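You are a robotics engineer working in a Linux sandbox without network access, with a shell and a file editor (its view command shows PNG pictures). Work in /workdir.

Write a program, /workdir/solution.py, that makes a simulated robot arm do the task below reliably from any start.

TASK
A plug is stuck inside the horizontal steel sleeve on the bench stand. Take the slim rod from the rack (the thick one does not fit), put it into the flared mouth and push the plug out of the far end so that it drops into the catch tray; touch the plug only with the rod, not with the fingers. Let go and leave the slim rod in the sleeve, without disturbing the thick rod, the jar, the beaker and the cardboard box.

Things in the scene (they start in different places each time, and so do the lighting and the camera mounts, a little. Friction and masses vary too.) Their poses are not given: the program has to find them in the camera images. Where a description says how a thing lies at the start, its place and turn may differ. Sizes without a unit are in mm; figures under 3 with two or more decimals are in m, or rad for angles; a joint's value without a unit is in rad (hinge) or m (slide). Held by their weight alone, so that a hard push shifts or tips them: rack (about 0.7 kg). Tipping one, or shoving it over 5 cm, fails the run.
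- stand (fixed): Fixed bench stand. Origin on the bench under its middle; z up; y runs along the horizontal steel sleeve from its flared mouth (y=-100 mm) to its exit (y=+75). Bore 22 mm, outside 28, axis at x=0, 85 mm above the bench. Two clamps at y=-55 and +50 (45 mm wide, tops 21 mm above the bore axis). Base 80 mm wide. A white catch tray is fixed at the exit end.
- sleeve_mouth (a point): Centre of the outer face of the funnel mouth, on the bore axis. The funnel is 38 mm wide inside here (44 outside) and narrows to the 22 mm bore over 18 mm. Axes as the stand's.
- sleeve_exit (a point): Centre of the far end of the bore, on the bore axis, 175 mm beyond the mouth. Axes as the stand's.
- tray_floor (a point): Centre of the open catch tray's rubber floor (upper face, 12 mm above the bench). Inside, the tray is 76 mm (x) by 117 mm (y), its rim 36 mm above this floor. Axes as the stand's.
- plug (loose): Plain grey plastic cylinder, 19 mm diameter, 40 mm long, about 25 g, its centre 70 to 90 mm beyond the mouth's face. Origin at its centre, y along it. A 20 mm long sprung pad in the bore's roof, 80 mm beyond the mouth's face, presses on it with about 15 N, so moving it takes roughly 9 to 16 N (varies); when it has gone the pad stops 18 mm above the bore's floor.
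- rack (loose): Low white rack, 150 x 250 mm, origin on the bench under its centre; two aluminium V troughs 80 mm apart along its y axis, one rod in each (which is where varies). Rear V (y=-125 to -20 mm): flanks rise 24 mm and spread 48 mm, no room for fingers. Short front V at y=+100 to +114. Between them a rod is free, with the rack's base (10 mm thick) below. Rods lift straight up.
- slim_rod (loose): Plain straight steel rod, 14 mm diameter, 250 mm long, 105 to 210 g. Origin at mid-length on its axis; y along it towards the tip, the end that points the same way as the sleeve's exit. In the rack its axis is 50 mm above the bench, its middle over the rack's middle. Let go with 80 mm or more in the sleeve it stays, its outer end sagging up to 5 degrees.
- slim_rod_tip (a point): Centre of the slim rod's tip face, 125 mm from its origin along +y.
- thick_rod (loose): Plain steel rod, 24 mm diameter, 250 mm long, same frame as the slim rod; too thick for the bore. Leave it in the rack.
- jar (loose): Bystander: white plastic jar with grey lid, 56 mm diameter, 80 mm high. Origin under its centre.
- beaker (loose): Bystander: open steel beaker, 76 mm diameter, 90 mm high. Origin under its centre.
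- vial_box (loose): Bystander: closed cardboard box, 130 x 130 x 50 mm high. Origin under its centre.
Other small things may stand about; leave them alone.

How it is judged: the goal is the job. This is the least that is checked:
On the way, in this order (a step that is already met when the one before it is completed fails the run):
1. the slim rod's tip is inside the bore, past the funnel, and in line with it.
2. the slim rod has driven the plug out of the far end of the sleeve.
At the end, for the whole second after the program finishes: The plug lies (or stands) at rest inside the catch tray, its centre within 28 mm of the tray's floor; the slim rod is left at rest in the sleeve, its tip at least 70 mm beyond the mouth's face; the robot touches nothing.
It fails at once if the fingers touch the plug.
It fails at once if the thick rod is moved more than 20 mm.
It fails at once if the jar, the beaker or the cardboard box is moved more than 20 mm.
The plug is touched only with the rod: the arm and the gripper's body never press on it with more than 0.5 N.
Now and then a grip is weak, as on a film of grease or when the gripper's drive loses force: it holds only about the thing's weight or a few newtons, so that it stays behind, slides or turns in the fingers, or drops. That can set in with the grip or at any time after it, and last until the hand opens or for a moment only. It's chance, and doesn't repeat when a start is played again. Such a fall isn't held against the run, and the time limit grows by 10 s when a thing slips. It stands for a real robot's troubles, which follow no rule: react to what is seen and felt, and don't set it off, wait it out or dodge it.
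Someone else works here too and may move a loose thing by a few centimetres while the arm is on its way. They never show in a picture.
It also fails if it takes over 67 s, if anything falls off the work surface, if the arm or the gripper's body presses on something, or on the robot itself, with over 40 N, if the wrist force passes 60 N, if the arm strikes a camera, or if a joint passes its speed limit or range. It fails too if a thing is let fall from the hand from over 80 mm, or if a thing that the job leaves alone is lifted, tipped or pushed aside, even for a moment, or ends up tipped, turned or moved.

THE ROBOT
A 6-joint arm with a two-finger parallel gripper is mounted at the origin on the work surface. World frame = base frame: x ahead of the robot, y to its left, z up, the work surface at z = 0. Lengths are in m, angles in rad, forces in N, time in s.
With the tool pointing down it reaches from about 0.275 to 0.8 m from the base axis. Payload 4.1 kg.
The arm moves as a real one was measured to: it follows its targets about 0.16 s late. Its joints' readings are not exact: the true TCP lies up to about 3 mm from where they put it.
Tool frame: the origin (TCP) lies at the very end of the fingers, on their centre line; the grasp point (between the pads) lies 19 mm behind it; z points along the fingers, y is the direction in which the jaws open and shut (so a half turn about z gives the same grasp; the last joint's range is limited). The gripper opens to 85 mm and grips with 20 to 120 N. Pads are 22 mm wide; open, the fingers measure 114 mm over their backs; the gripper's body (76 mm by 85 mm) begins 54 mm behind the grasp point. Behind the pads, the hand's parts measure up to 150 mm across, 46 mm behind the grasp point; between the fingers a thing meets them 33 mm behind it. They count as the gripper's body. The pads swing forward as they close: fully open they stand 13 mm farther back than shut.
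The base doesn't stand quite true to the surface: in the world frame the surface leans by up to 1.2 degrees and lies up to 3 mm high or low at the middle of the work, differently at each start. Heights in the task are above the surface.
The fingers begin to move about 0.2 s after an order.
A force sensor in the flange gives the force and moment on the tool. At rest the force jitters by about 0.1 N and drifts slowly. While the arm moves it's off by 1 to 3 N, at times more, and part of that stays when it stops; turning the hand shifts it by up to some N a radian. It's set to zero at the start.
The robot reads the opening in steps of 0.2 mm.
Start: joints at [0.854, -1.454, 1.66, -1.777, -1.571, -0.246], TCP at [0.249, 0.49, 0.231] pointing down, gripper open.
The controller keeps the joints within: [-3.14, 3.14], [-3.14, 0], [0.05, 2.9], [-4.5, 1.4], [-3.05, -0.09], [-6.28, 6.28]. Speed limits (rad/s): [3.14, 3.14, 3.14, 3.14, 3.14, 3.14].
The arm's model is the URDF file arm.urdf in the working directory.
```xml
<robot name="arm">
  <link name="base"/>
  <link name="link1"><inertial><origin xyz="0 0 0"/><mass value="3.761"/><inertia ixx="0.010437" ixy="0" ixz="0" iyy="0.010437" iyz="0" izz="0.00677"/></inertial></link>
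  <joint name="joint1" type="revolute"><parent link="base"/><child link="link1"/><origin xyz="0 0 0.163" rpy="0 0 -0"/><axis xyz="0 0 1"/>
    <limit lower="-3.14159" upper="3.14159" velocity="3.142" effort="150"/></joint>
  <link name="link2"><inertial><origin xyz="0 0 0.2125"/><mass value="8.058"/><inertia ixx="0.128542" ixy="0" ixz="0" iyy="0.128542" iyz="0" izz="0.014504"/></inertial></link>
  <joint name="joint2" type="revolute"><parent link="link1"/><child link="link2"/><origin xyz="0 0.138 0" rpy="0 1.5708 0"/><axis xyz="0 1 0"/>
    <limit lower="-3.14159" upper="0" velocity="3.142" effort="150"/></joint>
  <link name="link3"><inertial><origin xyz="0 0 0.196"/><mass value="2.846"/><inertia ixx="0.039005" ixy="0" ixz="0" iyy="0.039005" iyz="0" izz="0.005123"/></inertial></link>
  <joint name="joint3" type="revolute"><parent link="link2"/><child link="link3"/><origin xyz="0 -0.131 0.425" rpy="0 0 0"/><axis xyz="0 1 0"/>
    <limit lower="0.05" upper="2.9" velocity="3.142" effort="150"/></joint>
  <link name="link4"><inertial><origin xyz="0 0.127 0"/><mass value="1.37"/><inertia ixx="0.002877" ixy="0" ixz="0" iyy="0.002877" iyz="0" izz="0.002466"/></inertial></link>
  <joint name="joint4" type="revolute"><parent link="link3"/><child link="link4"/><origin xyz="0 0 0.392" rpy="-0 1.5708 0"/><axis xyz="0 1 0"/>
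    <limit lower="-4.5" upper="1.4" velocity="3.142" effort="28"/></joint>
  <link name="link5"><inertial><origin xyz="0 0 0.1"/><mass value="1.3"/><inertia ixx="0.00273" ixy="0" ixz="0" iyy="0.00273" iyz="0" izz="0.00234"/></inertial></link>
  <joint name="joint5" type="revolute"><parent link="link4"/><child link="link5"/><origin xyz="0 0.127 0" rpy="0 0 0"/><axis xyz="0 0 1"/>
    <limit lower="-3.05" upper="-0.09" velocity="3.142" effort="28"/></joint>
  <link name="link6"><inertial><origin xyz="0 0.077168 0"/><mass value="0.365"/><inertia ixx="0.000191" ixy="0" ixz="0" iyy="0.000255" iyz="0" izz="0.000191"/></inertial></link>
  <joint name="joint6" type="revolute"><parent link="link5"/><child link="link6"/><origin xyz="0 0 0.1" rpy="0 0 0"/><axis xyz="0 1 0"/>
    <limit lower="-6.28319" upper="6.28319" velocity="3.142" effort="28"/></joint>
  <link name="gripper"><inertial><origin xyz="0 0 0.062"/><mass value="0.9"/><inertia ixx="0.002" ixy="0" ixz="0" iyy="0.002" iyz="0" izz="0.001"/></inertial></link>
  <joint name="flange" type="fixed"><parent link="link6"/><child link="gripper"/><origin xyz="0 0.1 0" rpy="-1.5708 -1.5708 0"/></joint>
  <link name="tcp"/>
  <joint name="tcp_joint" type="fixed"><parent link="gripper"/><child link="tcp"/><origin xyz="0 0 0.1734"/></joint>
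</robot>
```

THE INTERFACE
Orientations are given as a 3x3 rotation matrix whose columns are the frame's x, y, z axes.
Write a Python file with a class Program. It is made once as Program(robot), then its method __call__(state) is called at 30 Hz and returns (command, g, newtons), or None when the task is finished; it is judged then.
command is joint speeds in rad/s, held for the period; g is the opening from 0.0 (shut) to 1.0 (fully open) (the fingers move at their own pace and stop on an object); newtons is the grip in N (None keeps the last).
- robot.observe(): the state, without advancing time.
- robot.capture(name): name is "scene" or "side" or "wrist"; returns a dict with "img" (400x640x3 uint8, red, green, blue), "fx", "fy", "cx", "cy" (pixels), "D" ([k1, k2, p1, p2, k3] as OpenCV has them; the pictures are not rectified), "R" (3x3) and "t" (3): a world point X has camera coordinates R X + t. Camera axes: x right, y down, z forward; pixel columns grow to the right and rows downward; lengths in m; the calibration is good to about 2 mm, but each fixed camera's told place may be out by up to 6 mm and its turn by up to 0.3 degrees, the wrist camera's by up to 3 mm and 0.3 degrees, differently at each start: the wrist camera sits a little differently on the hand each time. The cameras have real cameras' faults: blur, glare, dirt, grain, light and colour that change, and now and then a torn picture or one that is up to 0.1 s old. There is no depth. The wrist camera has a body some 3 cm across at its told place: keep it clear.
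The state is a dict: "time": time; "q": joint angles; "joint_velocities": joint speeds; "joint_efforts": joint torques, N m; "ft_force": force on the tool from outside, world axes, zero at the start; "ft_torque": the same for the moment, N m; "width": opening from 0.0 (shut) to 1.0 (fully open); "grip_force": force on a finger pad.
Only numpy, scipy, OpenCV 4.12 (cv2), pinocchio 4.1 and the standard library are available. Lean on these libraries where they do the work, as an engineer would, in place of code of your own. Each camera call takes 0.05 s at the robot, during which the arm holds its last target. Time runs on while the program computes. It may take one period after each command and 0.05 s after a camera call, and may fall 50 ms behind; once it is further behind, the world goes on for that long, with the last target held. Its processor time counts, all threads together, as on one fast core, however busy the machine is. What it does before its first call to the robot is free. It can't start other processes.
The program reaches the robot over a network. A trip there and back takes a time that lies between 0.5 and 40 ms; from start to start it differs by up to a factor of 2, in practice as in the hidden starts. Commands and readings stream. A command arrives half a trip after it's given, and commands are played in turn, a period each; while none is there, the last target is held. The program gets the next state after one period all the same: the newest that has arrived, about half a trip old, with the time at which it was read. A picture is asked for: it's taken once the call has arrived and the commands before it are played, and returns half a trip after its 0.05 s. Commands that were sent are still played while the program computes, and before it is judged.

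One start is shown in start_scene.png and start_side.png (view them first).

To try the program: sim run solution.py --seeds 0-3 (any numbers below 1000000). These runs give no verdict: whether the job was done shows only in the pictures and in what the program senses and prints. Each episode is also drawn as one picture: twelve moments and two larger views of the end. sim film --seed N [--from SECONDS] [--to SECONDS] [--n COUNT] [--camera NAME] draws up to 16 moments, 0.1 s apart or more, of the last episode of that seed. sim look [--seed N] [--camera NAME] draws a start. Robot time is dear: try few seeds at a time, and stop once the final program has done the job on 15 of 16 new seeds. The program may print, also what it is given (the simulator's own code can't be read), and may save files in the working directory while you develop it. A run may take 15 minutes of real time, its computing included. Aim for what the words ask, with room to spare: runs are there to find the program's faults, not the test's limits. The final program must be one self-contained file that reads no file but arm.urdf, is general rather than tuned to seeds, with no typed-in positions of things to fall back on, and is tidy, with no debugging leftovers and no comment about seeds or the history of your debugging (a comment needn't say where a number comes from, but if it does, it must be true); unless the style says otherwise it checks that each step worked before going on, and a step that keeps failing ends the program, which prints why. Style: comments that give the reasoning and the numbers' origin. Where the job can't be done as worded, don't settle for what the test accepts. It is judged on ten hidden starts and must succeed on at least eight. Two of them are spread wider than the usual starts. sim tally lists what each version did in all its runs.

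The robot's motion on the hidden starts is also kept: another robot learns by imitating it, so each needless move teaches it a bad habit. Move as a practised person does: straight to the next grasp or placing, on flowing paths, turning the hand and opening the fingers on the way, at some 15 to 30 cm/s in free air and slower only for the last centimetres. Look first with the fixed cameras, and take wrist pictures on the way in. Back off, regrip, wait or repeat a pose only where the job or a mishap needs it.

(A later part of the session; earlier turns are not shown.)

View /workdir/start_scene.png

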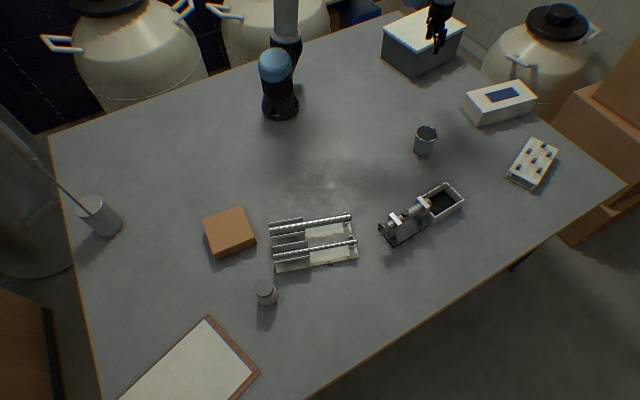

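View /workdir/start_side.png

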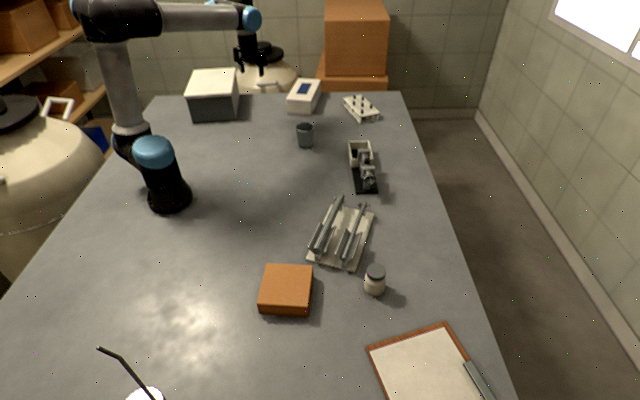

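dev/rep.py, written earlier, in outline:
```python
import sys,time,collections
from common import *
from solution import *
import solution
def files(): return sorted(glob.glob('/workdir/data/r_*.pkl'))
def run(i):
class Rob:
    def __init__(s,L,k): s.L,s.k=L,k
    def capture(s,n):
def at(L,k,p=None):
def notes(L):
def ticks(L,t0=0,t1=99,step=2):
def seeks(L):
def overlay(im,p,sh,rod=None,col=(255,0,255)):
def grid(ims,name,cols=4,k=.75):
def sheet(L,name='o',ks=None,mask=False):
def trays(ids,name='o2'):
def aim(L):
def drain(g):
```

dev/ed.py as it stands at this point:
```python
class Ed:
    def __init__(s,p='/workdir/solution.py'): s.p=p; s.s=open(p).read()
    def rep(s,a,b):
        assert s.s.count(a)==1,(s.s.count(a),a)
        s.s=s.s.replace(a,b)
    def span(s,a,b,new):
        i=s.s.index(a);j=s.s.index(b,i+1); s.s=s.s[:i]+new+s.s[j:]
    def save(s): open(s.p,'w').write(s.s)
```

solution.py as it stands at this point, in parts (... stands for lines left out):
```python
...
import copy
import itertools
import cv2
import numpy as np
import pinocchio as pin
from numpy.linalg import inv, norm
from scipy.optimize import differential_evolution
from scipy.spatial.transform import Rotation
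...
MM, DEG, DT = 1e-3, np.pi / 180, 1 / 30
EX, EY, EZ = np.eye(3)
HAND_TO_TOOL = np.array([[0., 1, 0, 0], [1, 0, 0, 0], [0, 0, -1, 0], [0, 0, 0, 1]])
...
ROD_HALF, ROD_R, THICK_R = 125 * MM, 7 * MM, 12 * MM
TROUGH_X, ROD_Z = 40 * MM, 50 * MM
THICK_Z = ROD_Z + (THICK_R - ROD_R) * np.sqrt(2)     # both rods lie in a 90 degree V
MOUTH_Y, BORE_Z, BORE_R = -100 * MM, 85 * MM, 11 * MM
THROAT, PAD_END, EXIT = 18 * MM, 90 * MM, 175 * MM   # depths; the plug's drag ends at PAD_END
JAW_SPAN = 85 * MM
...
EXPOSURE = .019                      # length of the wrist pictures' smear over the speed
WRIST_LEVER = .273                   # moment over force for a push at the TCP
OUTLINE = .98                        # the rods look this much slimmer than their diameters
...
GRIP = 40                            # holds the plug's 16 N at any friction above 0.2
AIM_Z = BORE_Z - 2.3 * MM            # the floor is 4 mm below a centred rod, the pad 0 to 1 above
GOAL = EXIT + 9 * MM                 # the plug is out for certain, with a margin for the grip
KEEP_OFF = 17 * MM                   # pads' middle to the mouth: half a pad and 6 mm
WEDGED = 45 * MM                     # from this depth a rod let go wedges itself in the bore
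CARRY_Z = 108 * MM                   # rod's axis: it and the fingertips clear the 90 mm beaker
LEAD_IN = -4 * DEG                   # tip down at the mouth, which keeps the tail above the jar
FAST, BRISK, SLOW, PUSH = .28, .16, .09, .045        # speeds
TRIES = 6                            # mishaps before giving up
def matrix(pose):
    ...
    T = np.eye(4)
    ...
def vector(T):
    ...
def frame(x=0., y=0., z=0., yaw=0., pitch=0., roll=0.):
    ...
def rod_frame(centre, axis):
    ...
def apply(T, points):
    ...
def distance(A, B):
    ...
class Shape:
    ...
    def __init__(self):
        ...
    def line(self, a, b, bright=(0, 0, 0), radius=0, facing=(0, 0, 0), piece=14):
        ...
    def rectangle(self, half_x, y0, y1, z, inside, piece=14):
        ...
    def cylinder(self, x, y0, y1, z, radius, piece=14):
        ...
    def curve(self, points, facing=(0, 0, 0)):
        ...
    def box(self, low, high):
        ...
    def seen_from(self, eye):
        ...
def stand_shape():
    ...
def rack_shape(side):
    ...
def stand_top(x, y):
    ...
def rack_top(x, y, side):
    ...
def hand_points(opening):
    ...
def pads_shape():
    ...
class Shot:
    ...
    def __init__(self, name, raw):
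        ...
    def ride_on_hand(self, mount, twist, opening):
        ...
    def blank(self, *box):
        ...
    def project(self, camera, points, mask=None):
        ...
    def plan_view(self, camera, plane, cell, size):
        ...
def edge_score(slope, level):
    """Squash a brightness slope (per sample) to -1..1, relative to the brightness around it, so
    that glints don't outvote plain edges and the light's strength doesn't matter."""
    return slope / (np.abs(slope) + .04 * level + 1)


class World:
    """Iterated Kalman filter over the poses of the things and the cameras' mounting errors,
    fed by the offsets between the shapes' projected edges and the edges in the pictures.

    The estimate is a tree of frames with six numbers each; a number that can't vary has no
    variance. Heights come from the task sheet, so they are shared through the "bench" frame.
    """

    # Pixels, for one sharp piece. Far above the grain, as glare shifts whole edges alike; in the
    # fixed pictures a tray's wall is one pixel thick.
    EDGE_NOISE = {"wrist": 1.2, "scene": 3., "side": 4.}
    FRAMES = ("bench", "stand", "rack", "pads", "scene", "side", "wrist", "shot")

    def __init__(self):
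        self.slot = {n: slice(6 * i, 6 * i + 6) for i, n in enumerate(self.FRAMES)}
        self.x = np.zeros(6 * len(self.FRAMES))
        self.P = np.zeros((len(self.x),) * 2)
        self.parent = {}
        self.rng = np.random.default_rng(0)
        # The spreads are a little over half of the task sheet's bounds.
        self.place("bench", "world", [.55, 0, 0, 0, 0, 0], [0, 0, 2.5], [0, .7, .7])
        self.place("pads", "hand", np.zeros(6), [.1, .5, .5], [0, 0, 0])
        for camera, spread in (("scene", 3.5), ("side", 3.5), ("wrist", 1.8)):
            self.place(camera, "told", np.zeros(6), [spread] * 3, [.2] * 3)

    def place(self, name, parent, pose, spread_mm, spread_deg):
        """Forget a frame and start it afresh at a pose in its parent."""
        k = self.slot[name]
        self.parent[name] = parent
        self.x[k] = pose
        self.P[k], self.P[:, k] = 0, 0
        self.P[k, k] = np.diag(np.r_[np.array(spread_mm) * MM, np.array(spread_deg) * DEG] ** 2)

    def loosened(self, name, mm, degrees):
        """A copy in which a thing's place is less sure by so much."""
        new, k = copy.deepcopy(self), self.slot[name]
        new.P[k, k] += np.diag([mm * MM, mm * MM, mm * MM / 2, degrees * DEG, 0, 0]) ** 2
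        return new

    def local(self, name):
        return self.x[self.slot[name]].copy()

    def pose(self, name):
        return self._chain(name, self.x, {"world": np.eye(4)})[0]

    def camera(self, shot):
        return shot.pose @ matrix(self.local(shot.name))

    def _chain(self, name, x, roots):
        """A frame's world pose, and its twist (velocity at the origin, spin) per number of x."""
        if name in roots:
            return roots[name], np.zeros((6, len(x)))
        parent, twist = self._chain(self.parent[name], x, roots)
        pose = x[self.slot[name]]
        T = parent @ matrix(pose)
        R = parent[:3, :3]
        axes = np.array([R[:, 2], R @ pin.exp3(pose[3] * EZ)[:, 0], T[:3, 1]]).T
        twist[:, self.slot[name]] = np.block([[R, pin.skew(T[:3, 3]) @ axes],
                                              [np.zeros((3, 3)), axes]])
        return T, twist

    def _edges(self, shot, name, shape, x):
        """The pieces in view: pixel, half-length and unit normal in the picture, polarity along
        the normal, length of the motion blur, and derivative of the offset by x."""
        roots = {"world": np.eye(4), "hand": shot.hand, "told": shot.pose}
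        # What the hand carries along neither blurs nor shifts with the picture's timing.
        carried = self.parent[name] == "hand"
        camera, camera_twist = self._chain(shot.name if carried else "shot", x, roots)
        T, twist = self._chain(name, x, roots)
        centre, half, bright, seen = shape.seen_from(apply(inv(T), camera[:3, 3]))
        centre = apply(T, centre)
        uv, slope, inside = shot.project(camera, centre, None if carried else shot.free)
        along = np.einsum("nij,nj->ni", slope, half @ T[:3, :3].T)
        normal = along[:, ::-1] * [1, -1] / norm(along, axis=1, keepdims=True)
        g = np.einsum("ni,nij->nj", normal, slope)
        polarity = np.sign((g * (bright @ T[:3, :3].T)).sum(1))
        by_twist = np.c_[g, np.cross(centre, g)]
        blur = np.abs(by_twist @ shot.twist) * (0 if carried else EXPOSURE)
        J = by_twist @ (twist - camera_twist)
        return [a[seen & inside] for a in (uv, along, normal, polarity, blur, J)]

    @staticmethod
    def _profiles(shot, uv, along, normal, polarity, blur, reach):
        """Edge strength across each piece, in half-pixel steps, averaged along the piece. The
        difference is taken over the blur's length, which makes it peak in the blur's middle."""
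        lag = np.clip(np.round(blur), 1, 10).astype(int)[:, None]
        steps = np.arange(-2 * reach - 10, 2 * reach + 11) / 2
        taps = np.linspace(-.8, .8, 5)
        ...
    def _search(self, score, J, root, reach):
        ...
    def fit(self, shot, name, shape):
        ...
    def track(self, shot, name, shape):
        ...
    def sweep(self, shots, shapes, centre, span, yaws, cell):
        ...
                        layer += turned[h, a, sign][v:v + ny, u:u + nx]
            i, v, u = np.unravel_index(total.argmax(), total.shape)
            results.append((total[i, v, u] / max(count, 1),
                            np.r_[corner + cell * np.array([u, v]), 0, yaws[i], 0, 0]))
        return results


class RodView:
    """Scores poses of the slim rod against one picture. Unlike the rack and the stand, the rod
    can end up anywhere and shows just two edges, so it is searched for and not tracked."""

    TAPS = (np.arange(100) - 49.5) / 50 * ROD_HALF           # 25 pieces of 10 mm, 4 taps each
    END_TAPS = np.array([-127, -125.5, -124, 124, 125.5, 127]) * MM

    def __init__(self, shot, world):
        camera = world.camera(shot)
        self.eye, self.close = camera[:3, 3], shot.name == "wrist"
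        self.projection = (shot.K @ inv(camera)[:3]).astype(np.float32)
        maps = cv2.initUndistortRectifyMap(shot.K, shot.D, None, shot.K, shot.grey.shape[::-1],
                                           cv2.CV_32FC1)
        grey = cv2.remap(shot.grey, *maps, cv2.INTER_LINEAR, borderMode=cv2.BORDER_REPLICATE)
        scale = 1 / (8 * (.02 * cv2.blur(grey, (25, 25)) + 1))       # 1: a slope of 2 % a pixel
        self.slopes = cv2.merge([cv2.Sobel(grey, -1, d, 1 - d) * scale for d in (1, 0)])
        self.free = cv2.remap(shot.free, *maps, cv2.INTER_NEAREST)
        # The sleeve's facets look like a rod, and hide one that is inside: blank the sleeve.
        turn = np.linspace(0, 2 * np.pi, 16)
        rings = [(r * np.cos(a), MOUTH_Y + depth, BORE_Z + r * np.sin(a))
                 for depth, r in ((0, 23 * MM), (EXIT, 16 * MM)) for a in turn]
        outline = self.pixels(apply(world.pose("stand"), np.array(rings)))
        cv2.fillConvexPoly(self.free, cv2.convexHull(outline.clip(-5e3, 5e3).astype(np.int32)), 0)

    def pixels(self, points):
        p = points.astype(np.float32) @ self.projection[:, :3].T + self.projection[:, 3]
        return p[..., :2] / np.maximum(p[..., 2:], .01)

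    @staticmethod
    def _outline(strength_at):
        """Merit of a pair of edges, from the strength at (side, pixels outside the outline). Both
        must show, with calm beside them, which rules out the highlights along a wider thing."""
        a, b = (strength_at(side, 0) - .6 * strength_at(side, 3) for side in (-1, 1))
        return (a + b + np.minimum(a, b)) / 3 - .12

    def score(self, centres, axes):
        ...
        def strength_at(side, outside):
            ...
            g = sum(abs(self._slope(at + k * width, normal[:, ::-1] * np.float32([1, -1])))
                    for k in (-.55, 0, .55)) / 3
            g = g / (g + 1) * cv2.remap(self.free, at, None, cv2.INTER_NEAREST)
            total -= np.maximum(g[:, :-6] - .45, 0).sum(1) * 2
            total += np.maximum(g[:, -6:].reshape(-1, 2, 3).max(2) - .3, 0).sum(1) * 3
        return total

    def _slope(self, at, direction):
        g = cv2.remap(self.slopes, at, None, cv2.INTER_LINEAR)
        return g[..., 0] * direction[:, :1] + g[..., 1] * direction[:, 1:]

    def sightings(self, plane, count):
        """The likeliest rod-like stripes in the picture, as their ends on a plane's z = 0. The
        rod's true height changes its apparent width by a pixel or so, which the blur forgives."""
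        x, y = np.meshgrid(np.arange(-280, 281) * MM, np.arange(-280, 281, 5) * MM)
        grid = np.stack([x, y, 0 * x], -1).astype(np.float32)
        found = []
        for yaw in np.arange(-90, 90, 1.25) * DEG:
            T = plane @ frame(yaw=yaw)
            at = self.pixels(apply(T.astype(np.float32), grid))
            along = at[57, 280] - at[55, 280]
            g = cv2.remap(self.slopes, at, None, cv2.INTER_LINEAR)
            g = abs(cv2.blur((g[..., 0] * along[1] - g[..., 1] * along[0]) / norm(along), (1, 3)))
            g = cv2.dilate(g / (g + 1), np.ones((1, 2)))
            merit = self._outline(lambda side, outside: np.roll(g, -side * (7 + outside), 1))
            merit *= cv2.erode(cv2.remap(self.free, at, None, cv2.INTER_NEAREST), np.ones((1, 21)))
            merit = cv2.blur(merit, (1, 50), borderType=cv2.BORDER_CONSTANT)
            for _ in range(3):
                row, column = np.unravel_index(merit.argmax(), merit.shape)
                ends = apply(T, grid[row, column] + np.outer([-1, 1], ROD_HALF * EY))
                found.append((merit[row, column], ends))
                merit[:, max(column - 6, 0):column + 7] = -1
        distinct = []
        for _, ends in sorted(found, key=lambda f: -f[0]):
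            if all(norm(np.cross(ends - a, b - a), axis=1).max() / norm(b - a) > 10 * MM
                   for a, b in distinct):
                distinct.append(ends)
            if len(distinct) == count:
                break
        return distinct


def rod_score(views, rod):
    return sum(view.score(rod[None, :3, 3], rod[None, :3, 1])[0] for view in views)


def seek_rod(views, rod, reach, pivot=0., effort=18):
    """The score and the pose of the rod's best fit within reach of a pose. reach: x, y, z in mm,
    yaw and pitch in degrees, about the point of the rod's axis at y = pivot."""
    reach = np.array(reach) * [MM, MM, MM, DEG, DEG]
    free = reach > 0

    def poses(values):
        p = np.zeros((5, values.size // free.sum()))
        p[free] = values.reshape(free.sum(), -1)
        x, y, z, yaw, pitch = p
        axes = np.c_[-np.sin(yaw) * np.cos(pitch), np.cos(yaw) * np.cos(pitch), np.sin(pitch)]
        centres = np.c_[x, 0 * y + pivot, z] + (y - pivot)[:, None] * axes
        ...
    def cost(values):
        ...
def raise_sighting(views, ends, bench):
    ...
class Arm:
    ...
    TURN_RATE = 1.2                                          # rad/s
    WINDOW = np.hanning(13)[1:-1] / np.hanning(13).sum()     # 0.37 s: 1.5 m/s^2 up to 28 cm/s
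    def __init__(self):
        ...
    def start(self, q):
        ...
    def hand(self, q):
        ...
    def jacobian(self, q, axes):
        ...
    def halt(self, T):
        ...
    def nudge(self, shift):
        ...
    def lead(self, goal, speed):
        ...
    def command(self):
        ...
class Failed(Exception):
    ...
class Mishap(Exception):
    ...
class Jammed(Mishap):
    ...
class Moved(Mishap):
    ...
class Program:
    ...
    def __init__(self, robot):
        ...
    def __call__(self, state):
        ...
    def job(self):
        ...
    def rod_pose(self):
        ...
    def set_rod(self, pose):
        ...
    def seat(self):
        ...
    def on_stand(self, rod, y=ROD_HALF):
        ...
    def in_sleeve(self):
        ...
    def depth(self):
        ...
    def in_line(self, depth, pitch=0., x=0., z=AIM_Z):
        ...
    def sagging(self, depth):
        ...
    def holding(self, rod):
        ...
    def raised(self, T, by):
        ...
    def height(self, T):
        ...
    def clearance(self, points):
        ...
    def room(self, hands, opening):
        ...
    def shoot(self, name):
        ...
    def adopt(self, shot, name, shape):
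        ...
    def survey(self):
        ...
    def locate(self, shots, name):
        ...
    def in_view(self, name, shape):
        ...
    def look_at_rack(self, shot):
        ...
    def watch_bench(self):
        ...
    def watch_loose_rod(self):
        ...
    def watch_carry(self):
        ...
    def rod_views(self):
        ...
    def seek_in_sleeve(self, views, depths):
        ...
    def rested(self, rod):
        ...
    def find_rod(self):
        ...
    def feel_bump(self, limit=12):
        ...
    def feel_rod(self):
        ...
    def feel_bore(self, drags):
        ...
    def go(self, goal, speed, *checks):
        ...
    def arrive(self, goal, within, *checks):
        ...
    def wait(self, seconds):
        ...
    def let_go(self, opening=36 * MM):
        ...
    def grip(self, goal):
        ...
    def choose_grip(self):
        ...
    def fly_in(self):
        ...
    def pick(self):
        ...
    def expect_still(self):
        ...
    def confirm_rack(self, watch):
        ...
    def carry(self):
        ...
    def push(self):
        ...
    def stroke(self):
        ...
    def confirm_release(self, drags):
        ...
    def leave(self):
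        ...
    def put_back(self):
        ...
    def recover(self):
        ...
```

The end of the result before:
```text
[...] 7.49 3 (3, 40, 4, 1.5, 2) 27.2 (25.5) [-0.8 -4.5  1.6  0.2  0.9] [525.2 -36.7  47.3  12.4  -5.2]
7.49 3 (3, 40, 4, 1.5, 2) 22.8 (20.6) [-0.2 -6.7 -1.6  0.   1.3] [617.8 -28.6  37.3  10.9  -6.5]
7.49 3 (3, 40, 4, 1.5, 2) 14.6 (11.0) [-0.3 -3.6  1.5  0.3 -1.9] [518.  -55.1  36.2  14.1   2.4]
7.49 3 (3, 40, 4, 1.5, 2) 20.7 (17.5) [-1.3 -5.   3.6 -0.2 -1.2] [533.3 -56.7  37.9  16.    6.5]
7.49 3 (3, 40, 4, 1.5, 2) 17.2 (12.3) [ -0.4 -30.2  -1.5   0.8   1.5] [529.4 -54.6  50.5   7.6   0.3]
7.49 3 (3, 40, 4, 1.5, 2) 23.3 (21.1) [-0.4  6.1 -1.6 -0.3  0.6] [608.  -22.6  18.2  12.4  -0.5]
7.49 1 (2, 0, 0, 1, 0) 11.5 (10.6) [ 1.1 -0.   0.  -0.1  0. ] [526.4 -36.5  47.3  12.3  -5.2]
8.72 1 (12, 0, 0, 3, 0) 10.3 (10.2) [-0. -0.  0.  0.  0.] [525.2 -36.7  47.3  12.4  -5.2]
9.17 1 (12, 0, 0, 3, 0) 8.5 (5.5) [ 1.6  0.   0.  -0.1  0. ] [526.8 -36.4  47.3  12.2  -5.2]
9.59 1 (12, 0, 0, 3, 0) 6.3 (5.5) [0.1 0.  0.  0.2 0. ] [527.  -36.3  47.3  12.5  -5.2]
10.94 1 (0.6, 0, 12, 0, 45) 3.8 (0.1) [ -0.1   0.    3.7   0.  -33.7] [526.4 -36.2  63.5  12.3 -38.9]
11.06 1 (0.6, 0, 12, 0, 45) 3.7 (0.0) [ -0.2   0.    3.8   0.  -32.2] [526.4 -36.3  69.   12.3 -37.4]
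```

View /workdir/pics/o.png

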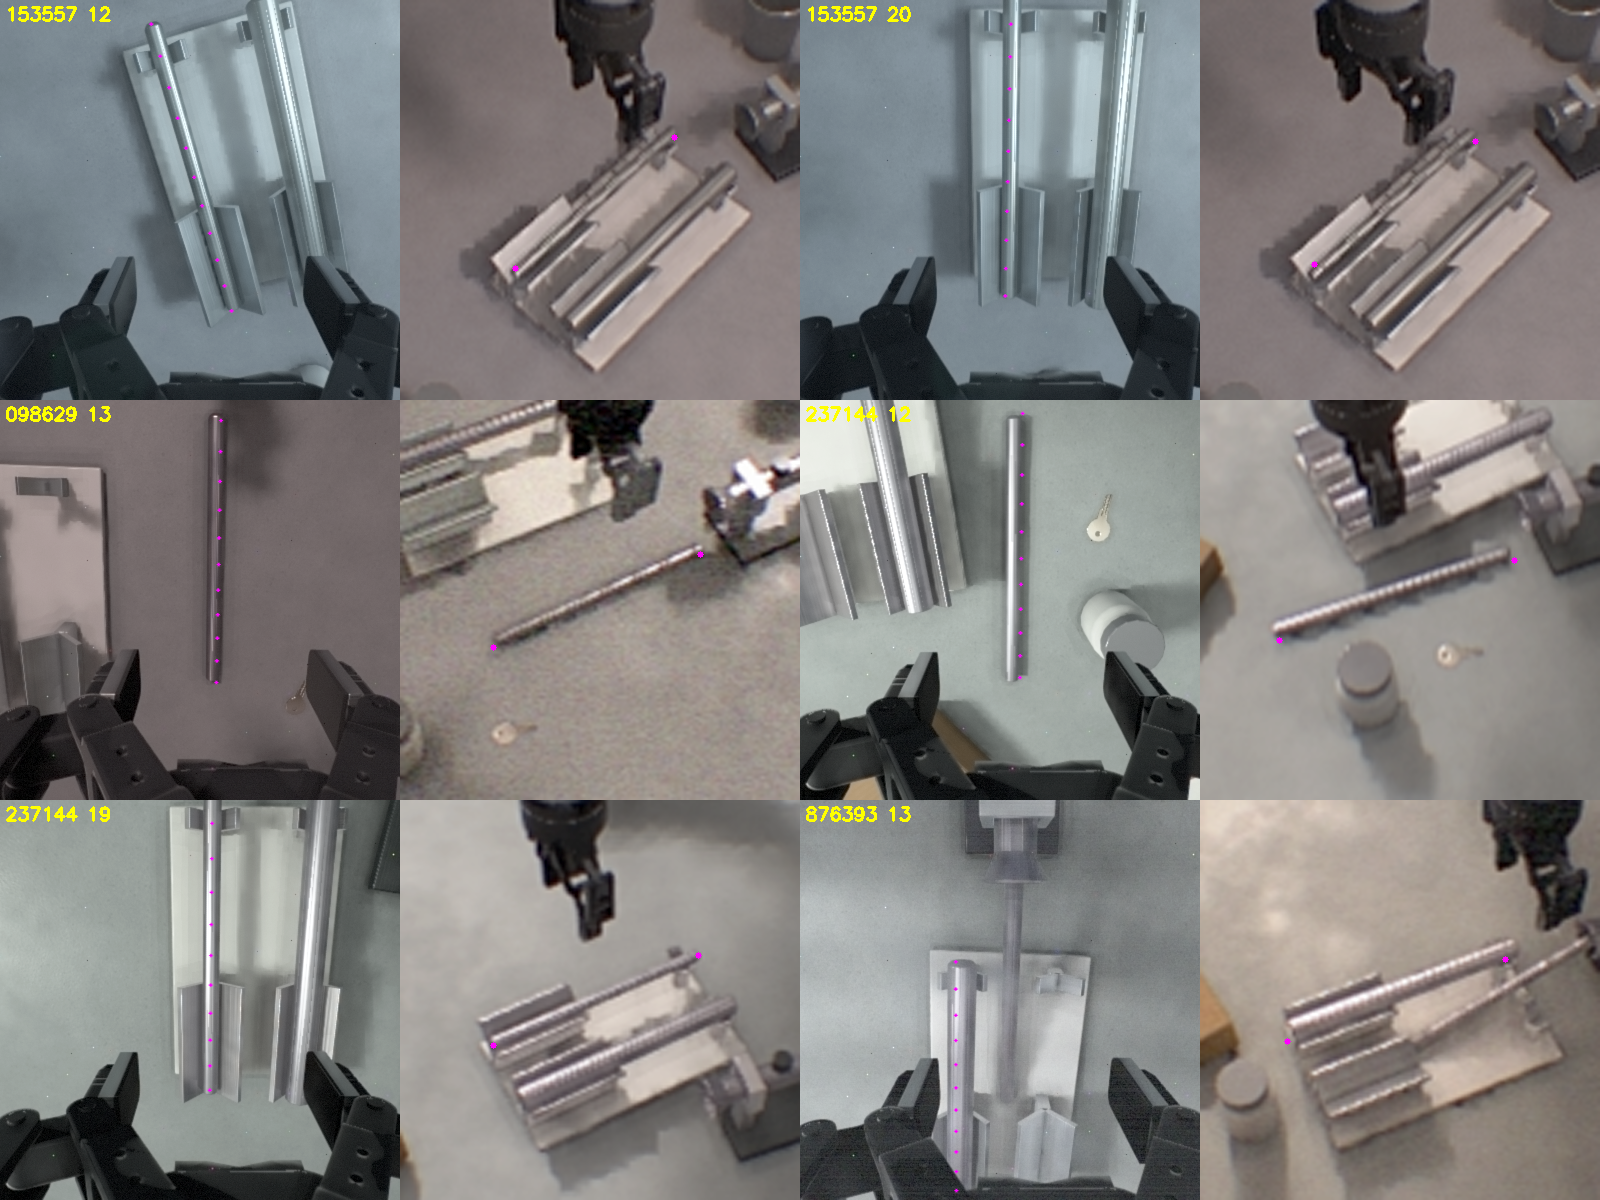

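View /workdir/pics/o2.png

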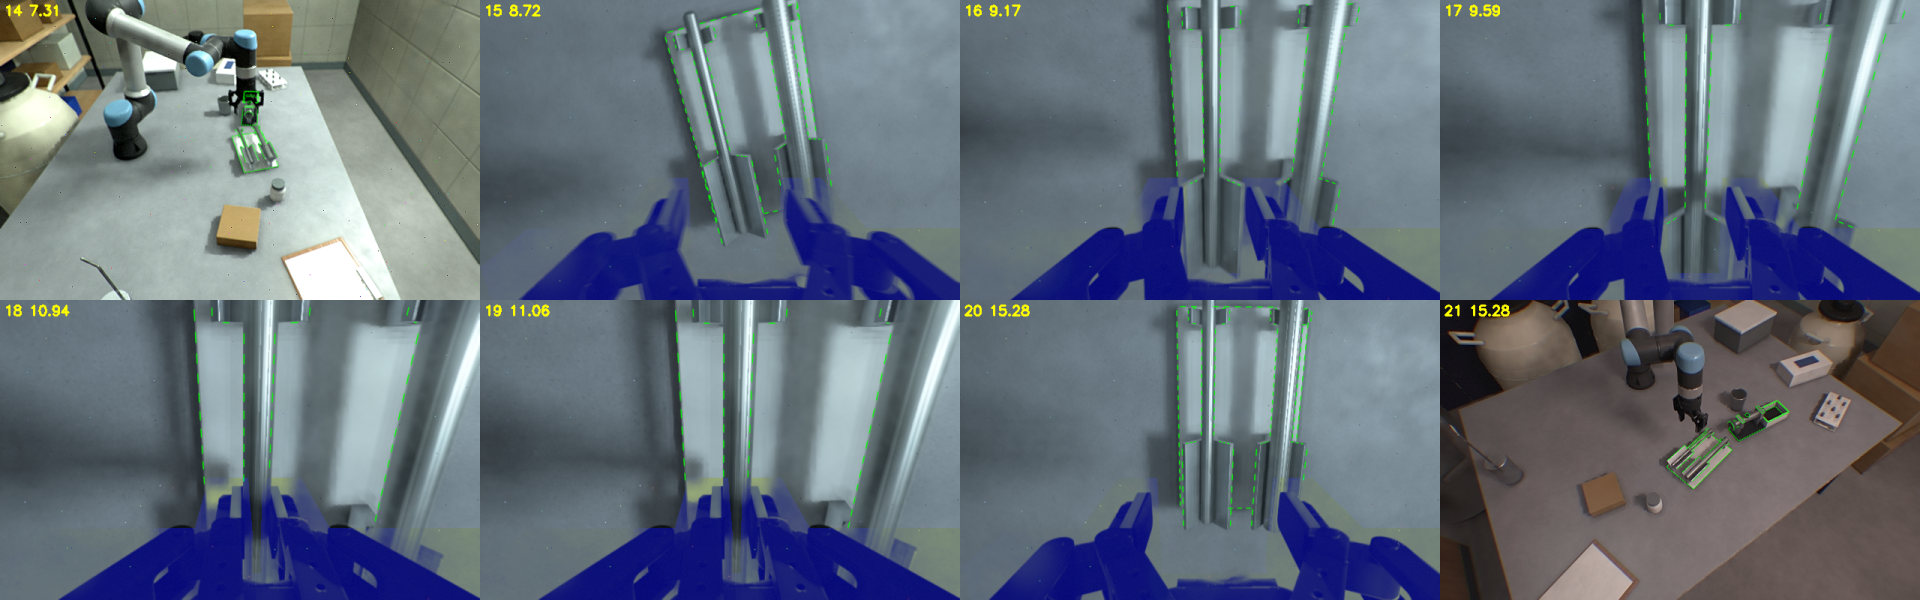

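```bash
cd /workdir/dev; python3 -c "
from rep import *
L=run('237144');F=[(round(float(norm(t[0]['ft_force'])),1),round(t[0]['time'],2)) for t in L['ticks']];m=max(F);print(m);ticks(L,m[1]-.5,m[1]+.3,2)"
cat > t8.py <<'E'
from rep import *
def dataset():
    D=[]
    for f in range(len(files())):
        L=run(f);rec=[s['n'] for n,s in L['marks'] if n=='recover'];first=rec[0] if rec else 999
        car=[s['n'] for n,s in L['marks'] if n=='carry'][0];pk=[s['n'] for n,s in L['marks'] if n=='pick'][0]
        for k,(n,c,st) in enumerate(L['caps'][:first]):
            if n!='wrist' or k<pk: continue
            p=at(L,k);sh=p.shoot('wrist')
            if p.held is not None and 8e-3<p.width<13.5e-3: D.append(('hand',L['name'],k,RodView(sh,p.world),sh.hand@p.held))
            elif k==pk:
                q=at(L,k+1);D.append(('rack',L['name'],k,RodView(sh,q.world),q.rod_pose()))
        lv=[s['n'] for n,s in L['marks'] if n=='leave']
        if lv:
            k=lv[-1];p=at(L,k);sh=p.shoot('wrist');p.world=p.world.track(sh,'stand',p.stand_shape)[0];D.append(('end',L['name'],k,RodView(sh,p.world),p.sagging(.183)))
    return D
def G(rod,xs,ys,zs,ps):
    P=np.array(list(itertools.product(xs,ys,zs,ps)),float);a=np.c_[0*P[:,3],np.cos(P[:,3]*DEG),np.sin(P[:,3]*DEG)]
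    return P,apply(rod,P[:,:3]*MM),a@rod[:3,:3].T
def evaluate(D,verbose=False):
    out=collections.defaultdict(list)
    for kind,name,k,v,rod in D:
        if kind=='hand':
            P,c,a=G(rod,[-.4,0,.4],[0],np.arange(-12,13,2),np.arange(-45,46,1.5));near=(abs(P[:,2]+60*np.sin(P[:,3]*DEG))<=6)&(abs(P[:,3])<=4.5);far=(abs(P[:,2]+60*np.sin(P[:,3]*DEG))>9)|(abs(P[:,3])>8)
        else:
            P,c,a=G(rod,np.arange(-20,20.1,.5),np.arange(-60,61,3),[0],[0]);near=(abs(P[:,0])<=2)&(abs(P[:,1])<=4);far=(abs(P[:,0])>3.5)|(abs(P[:,1])>12)
        s=v.score(c,a);out[kind].append((s[near].max(),s[far].max()))
        if verbose: print(kind,name,k,'%.1f %.1f'%out[kind][-1],P[s.argmax()],P[far][s[far].argmax()])
    return ' | '.join('%s near %.1f/%.1f margin %.2f/%.2f bad %d/%d'%(k,np.mean(o[:,0]),o[:,0].min(),np.mean(o[:,0]-o[:,1])/np.mean(o[:,0]),np.min(o[:,0]-o[:,1])/np.mean(o[:,0]),(o[:,1]>o[:,0]).sum(),len(o)) for k,o in((k,np.array(o)) for k,o in out.items()))
if __name__=='__main__':
    D=dataset();print(evaluate(D))
    for sc in(1,2):
      for offs in((3,),(2.5,5),(2.5,5,8)):
        for f in(.6,1.):
          for inner in (0,.3):
            def outl(st):
                q=lambda s,o:(lambda g:g/(g+sc*(1-g)))(st(s,o))
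                a,b=(q(s,0)-f*np.max([q(s,o) for o in offs],0)-inner*(q(s,-2.5)-.2) for s in(-1,1))
                return (a+b+np.minimum(a,b))/3-.03
            RodView._outline=staticmethod(outl);print(sc,offs,f,inner,evaluate(D))
E
OMP_NUM_THREADS=1 python3 t8.py
```

```text
(43.9, 15.81)
15.34 [0. 0.] [-169.2 -176.3   72.3] [-191.    77.5   77.3] F [ 2.5 -0.8 -1.2] M [-7 -8  1] w 12.1 g 39
15.41 [0. 0.] [-169.3 -176.3   68.9] [-191.    77.4   73.9] F [ 1.4 -0.8 -0.8] M [-6 -7  0] w 12.1 g 39
15.47 [0. 0.] [-169.3 -176.3   65.7] [-191.    77.5   70.7] F [ 1.3 -0.1 -1.3] M [-5 -8  1] w 12.1 g 39
15.54 [0. 0.] [-169.3 -176.3   62.7] [-191.    77.5   67.7] F [ 1.8 -1.4 -1.3] M [-6 -9  0] w 12.1 g 39
15.61 [0. 0.] [-169.3 -176.3   59.6] [-191.    77.5   64.6] F [ 1.6 -0.1 -1. ] M [-5 -7  2] w 12.1 g 39
15.68 [0. 0.] [-169.3 -176.3   56.7] [-191.    77.5   61.7] F [ 1.4 -0.9 -0.7] M [-6 -7  0] w 12.1 g 39
15.74 [0. 0.] [-169.3 -176.3   53.9] [-191.    77.4   58.9] F [ 0.6 -0.5  2.3] M [0 0 0] w 12.1 g 41
15.81 [0. 0.] [-168.4 -176.6   52.7] [-190.7   77.3   58. ] F [-9.5  5.2 42.5] M [142 212   7] w 12.1 g 64
15.88 [0. 0.] [-167.9 -176.9   52.9] [-190.7   77.3   58. ] F [-6.7  3.4 32.3] M [103 164   5] w 12.1 g 58
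15.94 [0. 0.] [-168.1 -176.8   53.3] [-190.7   77.3   58. ] F [-2.4  1.  18.2] M [37 64  3] w 12.1 g 49
16.01 [0. 0.] [-168.4 -176.7   53.5] [-190.7   77.3   58. ] F [-4.  -1.2 13.5] M [-10 112   0] w 15.5 g 19
16.07 [0. 0.] [-168.6 -176.7   53.5] [-190.7   77.3   58. ] F [-0.8 -1.4  9. ] M [-23  36   0] w 17.2 g 30
rack near 9.1/6.4 margin 0.19/0.03 bad 0/8 | hand near 3.7/0.8 margin 0.17/-0.12 bad 3/19 | end near 4.4/2.3 margin 0.38/0.15 bad 0/6
1 (3,) 0.6 0 rack near 11.2/7.6 margin 0.15/0.03 bad 0/8 | hand near 4.5/1.6 margin 0.14/-0.15 bad 3/19 | end near 5.0/2.8 margin 0.29/0.12 bad 0/6
1 (3,) 0.6 0.3 rack near 9.1/6.9 margin 0.18/0.03 bad 0/8 | hand near 3.7/0.9 margin 0.18/-0.10 bad 3/19 | end near 4.4/2.4 margin 0.30/0.07 bad 0/6
1 (3,) 1.0 0 rack near 7.9/6.0 margin 0.20/0.05 bad 0/8 | hand near 3.8/0.1 margin 0.23/-0.13 bad 2/19 | end near 4.6/2.3 margin 0.36/0.16 bad 0/6
1 (3,) 1.0 0.3 rack near 5.8/4.6 margin 0.26/0.06 bad 0/8 | hand near 2.9/-0.9 margin 0.30/-0.21 bad 2/19 | end near 4.1/2.0 margin 0.38/0.15 bad 0/6
1 (2.5, 5) 0.6 0 rack near 9.1/6.5 margin 0.17/-0.09 bad 1/8 | hand near 3.9/1.2 margin 0.15/-0.10 bad 3/19 | end near 4.5/2.4 margin 0.34/0.11 bad 0/6
1 (2.5, 5) 0.6 0.3 rack near 6.8/5.6 margin 0.20/-0.05 bad 1/8 | hand near 3.0/0.4 margin 0.21/-0.14 bad 2/19 | end near 4.0/2.1 margin 0.34/0.10 bad 0/6
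1 (2.5, 5) 1.0 0 rack near 4.4/2.4 margin 0.24/-0.30 bad 1/8 | hand near 2.9/-0.5 margin 0.31/0.02 bad 0/19 | end near 3.8/1.6 margin 0.42/0.09 bad 0/6
1 (2.5, 5) 1.0 0.3 rack near 2.2/0.5 margin 0.35/-0.39 bad 1/8 | hand near 2.0/-1.5 margin 0.44/-0.05 bad 1/19 | end near 3.3/1.5 margin 0.41/0.05 bad 0/6
1 (2.5, 5, 8) 0.6 0 rack near 8.9/6.4 margin 0.18/-0.06 bad 1/8 | hand near 3.7/0.9 margin 0.15/-0.09 bad 3/19 | end near 4.4/2.3 margin 0.35/0.13 bad 0/6
1 (2.5, 5, 8) 0.6 0.3 rack near 6.7/5.3 margin 0.21/-0.03 bad 1/8 | hand near 2.9/0.3 margin 0.22/-0.05 bad 2/19 | end near 3.9/2.0 margin 0.37/0.11 bad 0/6
1 (2.5, 5, 8) 1.0 0 rack near 4.1/1.9 margin 0.29/-0.25 bad 1/8 | hand near 2.6/-1.0 margin 0.31/0.02 bad 0/19 | end near 3.7/1.4 margin 0.42/0.04 bad 0/6
1 (2.5, 5, 8) 1.0 0.3 rack near 1.9/0.3 margin 0.49/-0.23 bad 1/8 | hand near 1.7/-1.9 margin 0.47/-0.08 bad 1/19 | end near 3.2/1.2 margin 0.40/-0.03 bad 1/6
2 (3,) 0.6 0 rack near 9.5/7.0 margin 0.17/-0.05 bad 1/8 | hand near 3.8/1.2 margin 0.16/-0.08 bad 2/19 | end near 4.5/2.3 margin 0.34/0.10 bad 0/6
2 (3,) 0.6 0.3 rack near 8.3/6.7 margin 0.19/-0.01 bad 1/8 | hand near 3.5/0.8 margin 0.20/-0.06 bad 2/19 | end near 4.2/2.2 margin 0.32/0.10 bad 0/6
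2 (3,) 1.0 0 rack near 7.3/5.5 margin 0.22/0.01 bad 0/8 | hand near 3.4/0.3 margin 0.24/-0.09 bad 2/19 | end near 4.2/2.0 margin 0.39/0.13 bad 0/6
2 (3,) 1.0 0.3 rack near 6.2/4.9 margin 0.25/0.07 bad 0/8 | hand near 3.0/-0.4 margin 0.30/-0.12 bad 2/19 | end near 4.0/1.9 margin 0.38/0.13 bad 0/6
2 (2.5, 5) 0.6 0 rack near 7.8/5.7 margin 0.19/-0.16 bad 1/8 | hand near 3.4/0.9 margin 0.20/-0.05 bad 2/19 | end near 4.2/2.0 margin 0.37/0.09 bad 0/6
2 (2.5, 5) 0.6 0.3 rack near 6.5/5.1 margin 0.19/-0.12 bad 1/8 | hand near 2.9/0.4 margin 0.24/-0.13 bad 2/19 | end near 3.9/1.9 margin 0.35/0.10 bad 0/6
2 (2.5, 5) 1.0 0 rack near 4.5/2.6 margin 0.25/-0.34 bad 1/8 | hand near 2.7/-0.2 margin 0.32/0.03 bad 0/19 | end near 3.7/1.5 margin 0.42/0.05 bad 0/6
2 (2.5, 5) 1.0 0.3 rack near 3.2/1.8 margin 0.29/-0.35 bad 1/8 | hand near 2.2/-0.9 margin 0.41/-0.09 bad 1/19 | end near 3.5/1.6 margin 0.40/0.08 bad 0/6
2 (2.5, 5, 8) 0.6 0 rack near 7.6/5.4 margin 0.20/-0.13 bad 1/8 | hand near 3.3/0.6 margin 0.19/-0.05 bad 2/19 | end near 4.1/1.9 margin 0.38/0.08 bad 0/6
2 (2.5, 5, 8) 0.6 0.3 rack near 6.3/4.9 margin 0.20/-0.08 bad 1/8 | hand near 2.8/0.2 margin 0.25/-0.05 bad 2/19 | end near 3.8/1.8 margin 0.37/0.11 bad 0/6
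2 (2.5, 5, 8) 1.0 0 rack near 4.2/2.1 margin 0.29/-0.31 bad 1/8 | hand near 2.5/-0.7 margin 0.33/0.07 bad 0/19 | end near 3.6/1.3 margin 0.42/0.02 bad 0/6
2 (2.5, 5, 8) 1.0 0.3 rack near 3.0/1.6 margin 0.38/-0.22 bad 1/8 | hand near 2.0/-1.5 margin 0.43/-0.07 bad 2/19 | end near 3.4/1.4 margin 0.40/0.03 bad 0/6
```

```bash
cd /workdir/dev; python3 - <<'E'
from ed import *
e=Ed()
e.span('    def __init__(self, shot, world):\n        camera = world.camera(shot)','        self.free = cv2.remap(shot.free','''    def __init__(self, shot, world):
        camera = world.camera(shot)
        self.eye, self.close = camera[:3, 3], shot.name == "wrist"
        self.projection = (shot.K @ inv(camera)[:3]).astype(np.float32)
        maps = cv2.initUndistortRectifyMap(shot.K, shot.D, None, shot.K, shot.grey.shape[::-1],
                                           cv2.CV_32FC1)
        grey = cv2.remap(shot.grey, *maps, cv2.INTER_LINEAR, borderMode=cv2.BORDER_REPLICATE)
        scale = 1 / (8 * (.03 * cv2.blur(grey, (25, 25)) + 1.5))     # 1: a slope of 3 % a pixel
        self.slopes = cv2.merge([cv2.Sobel(grey, -1, d, 1 - d) * scale for d in (1, 0)])
        self.shade = np.log(cv2.GaussianBlur(grey, (0, 0), 1) + 15)
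''')
e.span('    @staticmethod\n    def _outline','    def sightings','''    def _slope(self, at, direction):
        g = cv2.remap(self.slopes, at, None, cv2.INTER_LINEAR)
        return g[..., 0] * direction[:, :1] + g[..., 1] * direction[:, 1:]

    def score(self, centres, axes):
        """For each pose, the sum over its pieces: positive where they look like the rod, negative
        where they don't, and zero where they are out of view."""
        across = np.cross(axes, self.eye - centres)
        across *= OUTLINE * ROD_R / norm(across, axis=1, keepdims=True)
        spine = centres[:, None] + self.TAPS[:, None] * axes[:, None]
        middle = self.pixels(spine)
        out = self.pixels(spine + across[:, None]) - middle
        along = middle[:, 52] - middle[:, 47]
        along /= norm(along, axis=1, keepdims=True) + 1e-6
        normal = along[:, ::-1] * np.float32([1, -1])
        normal *= np.sign((normal * out[:, 50]).sum(1, keepdims=True))

        def edge(side, radii, pixels):
            g = self._slope(middle + side * (radii * out + pixels * normal[:, None]), normal)
            return squash(abs(g.reshape(len(g), -1, 4).mean(2)))

        def sample(picture, radii):
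            return cv2.remap(picture, (middle + radii * out)[:, 2::4].copy(), None, cv2.INTER_NEAREST)

        # Both sides must be sharp and have calm beyond them, unlike a shadow's or a highlight's.
        a, b = (edge(side, 1, 0) - K['f'] * np.maximum(edge(side, 1, 2.5), edge(side, 1.3, 2.5))
                for side in (-1, 1))
        merit = (a + b + np.minimum(a, b)) / 3 - K['t']
        if self.close:                   # seen from above, the rod is brighter along its middle
            core = np.max([sample(self.shade, radii) for radii in (-.35, 0, .35)], 0)
            rims = np.maximum(sample(self.shade, -.8), sample(self.shade, .8))
            merit += K['c'] * (np.clip((core - rims) / K['s'], -1, 1) - .4)
        total = (merit * sample(self.free, -1) * sample(self.free, 1)).sum(1)
        if self.close:
            # Edges across the rod mark its two ends and occur nowhere between them. That tells
            # where it stops when it lies in line with the rack's long edges.
            ends = self.pixels(centres[:, None] + self.END_TAPS[:, None] * axes[:, None])
            at = np.concatenate([middle[:, 3:-3], ends], 1)
            width = np.concatenate([out[:, 3:-3], out[:, [0, 0, 0, -1, -1, -1]]], 1)
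            g = squash(sum(abs(self._slope(at + radii * width, along)) for radii in (-.55, 0, .55)) / 3)
            g *= cv2.remap(self.free, at, None, cv2.INTER_NEAREST)
            total -= 2 * np.maximum(g[:, :-6] - K['x'], 0).sum(1)
            total += K['e'] * np.maximum(g[:, -6:].reshape(-1, 2, 3).max(2) - .2, 0).sum(1)
        return total

''')
e.rep('''            g = cv2.dilate(g / (g + 1), np.ones((1, 2)))
            merit = self._outline(lambda side, outside: np.roll(g, -side * (7 + outside), 1))
''','''            g = cv2.dilate(squash(g), np.ones((1, 2)))
            a, b = (np.roll(g, 7 * side, 1) - .8 * np.roll(g, 10 * side, 1) for side in (-1, 1))
            merit = (a + b + np.minimum(a, b)) / 3 - .05
''')
e.rep('class RodView:','''K = dict(f=.9, t=.05, c=.15, s=.15, x=.35, e=4)


def squash(strength):
    return strength / (strength + 1)


class RodView:''')
e.save()
E
cat > t9.py <<'E'
from t8 import *
D=dataset();base=dict(K)
print(evaluate(D))
for k,vs in dict(f=(.7,1.1),t=(0,.1),c=(0,.08,.3),s=(.08,.3),x=(.25,.45),e=(2,7)).items():
    for v in vs:
        K.update(base);K[k]=v;print(k,v,evaluate(D))
E
OMP_NUM_THREADS=1 python3 t9.py
```

```text
rack near 7.5/5.5 margin 0.32/0.11 bad 0/8 | hand near 3.4/0.1 margin 0.19/-0.14 bad 2/19 | end near 4.7/2.4 margin 0.40/0.14 bad 0/6
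f 0.7 rack near 9.5/6.8 margin 0.27/0.09 bad 0/8 | hand near 3.9/0.9 margin 0.15/-0.11 bad 2/19 | end near 5.0/2.7 margin 0.39/0.19 bad 0/6
f 1.1 rack near 5.6/3.6 margin 0.38/0.13 bad 0/8 | hand near 3.0/-0.7 margin 0.23/-0.19 bad 1/19 | end near 4.4/2.1 margin 0.41/0.07 bad 0/6
t 0 rack near 8.6/6.5 margin 0.28/0.09 bad 0/8 | hand near 3.8/0.5 margin 0.16/-0.13 bad 2/19 | end near 5.0/2.7 margin 0.38/0.19 bad 0/6
t 0.1 rack near 6.4/4.4 margin 0.37/0.14 bad 0/8 | hand near 3.0/-0.3 margin 0.21/-0.15 bad 2/19 | end near 4.4/2.1 margin 0.41/0.08 bad 0/6
c 0 rack near 5.6/3.6 margin 0.30/-0.21 bad 1/8 | hand near 2.7/-0.6 margin 0.20/-0.16 bad 3/19 | end near 4.4/2.1 margin 0.41/0.07 bad 0/6
c 0.08 rack near 6.6/4.7 margin 0.33/0.12 bad 0/8 | hand near 3.1/-0.2 margin 0.20/-0.15 bad 2/19 | end near 4.5/2.2 margin 0.40/0.11 bad 0/6
c 0.3 rack near 9.4/6.8 margin 0.28/0.10 bad 0/8 | hand near 4.1/0.8 margin 0.15/-0.12 bad 2/19 | end near 5.1/2.8 margin 0.39/0.19 bad 0/6
s 0.08 rack near 7.6/5.6 margin 0.32/0.11 bad 0/8 | hand near 3.5/0.1 margin 0.19/-0.14 bad 2/19 | end near 4.7/2.4 margin 0.39/0.13 bad 0/6
s 0.3 rack near 7.0/4.3 margin 0.34/0.10 bad 0/8 | hand near 3.3/0.1 margin 0.20/-0.15 bad 2/19 | end near 4.7/2.4 margin 0.40/0.14 bad 0/6
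x 0.25 rack near 7.4/5.3 margin 0.35/0.12 bad 0/8 | hand near 2.7/-1.3 margin 0.19/-0.16 bad 3/19 | end near 4.4/1.8 margin 0.44/0.01 bad 0/6
x 0.45 rack near 7.5/5.6 margin 0.28/0.11 bad 0/8 | hand near 3.7/1.1 margin 0.19/-0.13 bad 2/19 | end near 4.9/2.9 margin 0.38/0.21 bad 0/6
e 2 rack near 6.4/4.2 margin 0.21/0.07 bad 0/8 | hand near 3.4/0.1 margin 0.19/-0.14 bad 2/19 | end near 3.7/1.5 margin 0.37/0.12 bad 0/6
e 7 rack near 9.2/6.4 margin 0.36/0.11 bad 0/8 | hand near 3.4/0.1 margin 0.19/-0.14 bad 2/19 | end near 6.2/3.7 margin 0.34/0.10 bad 0/6
```

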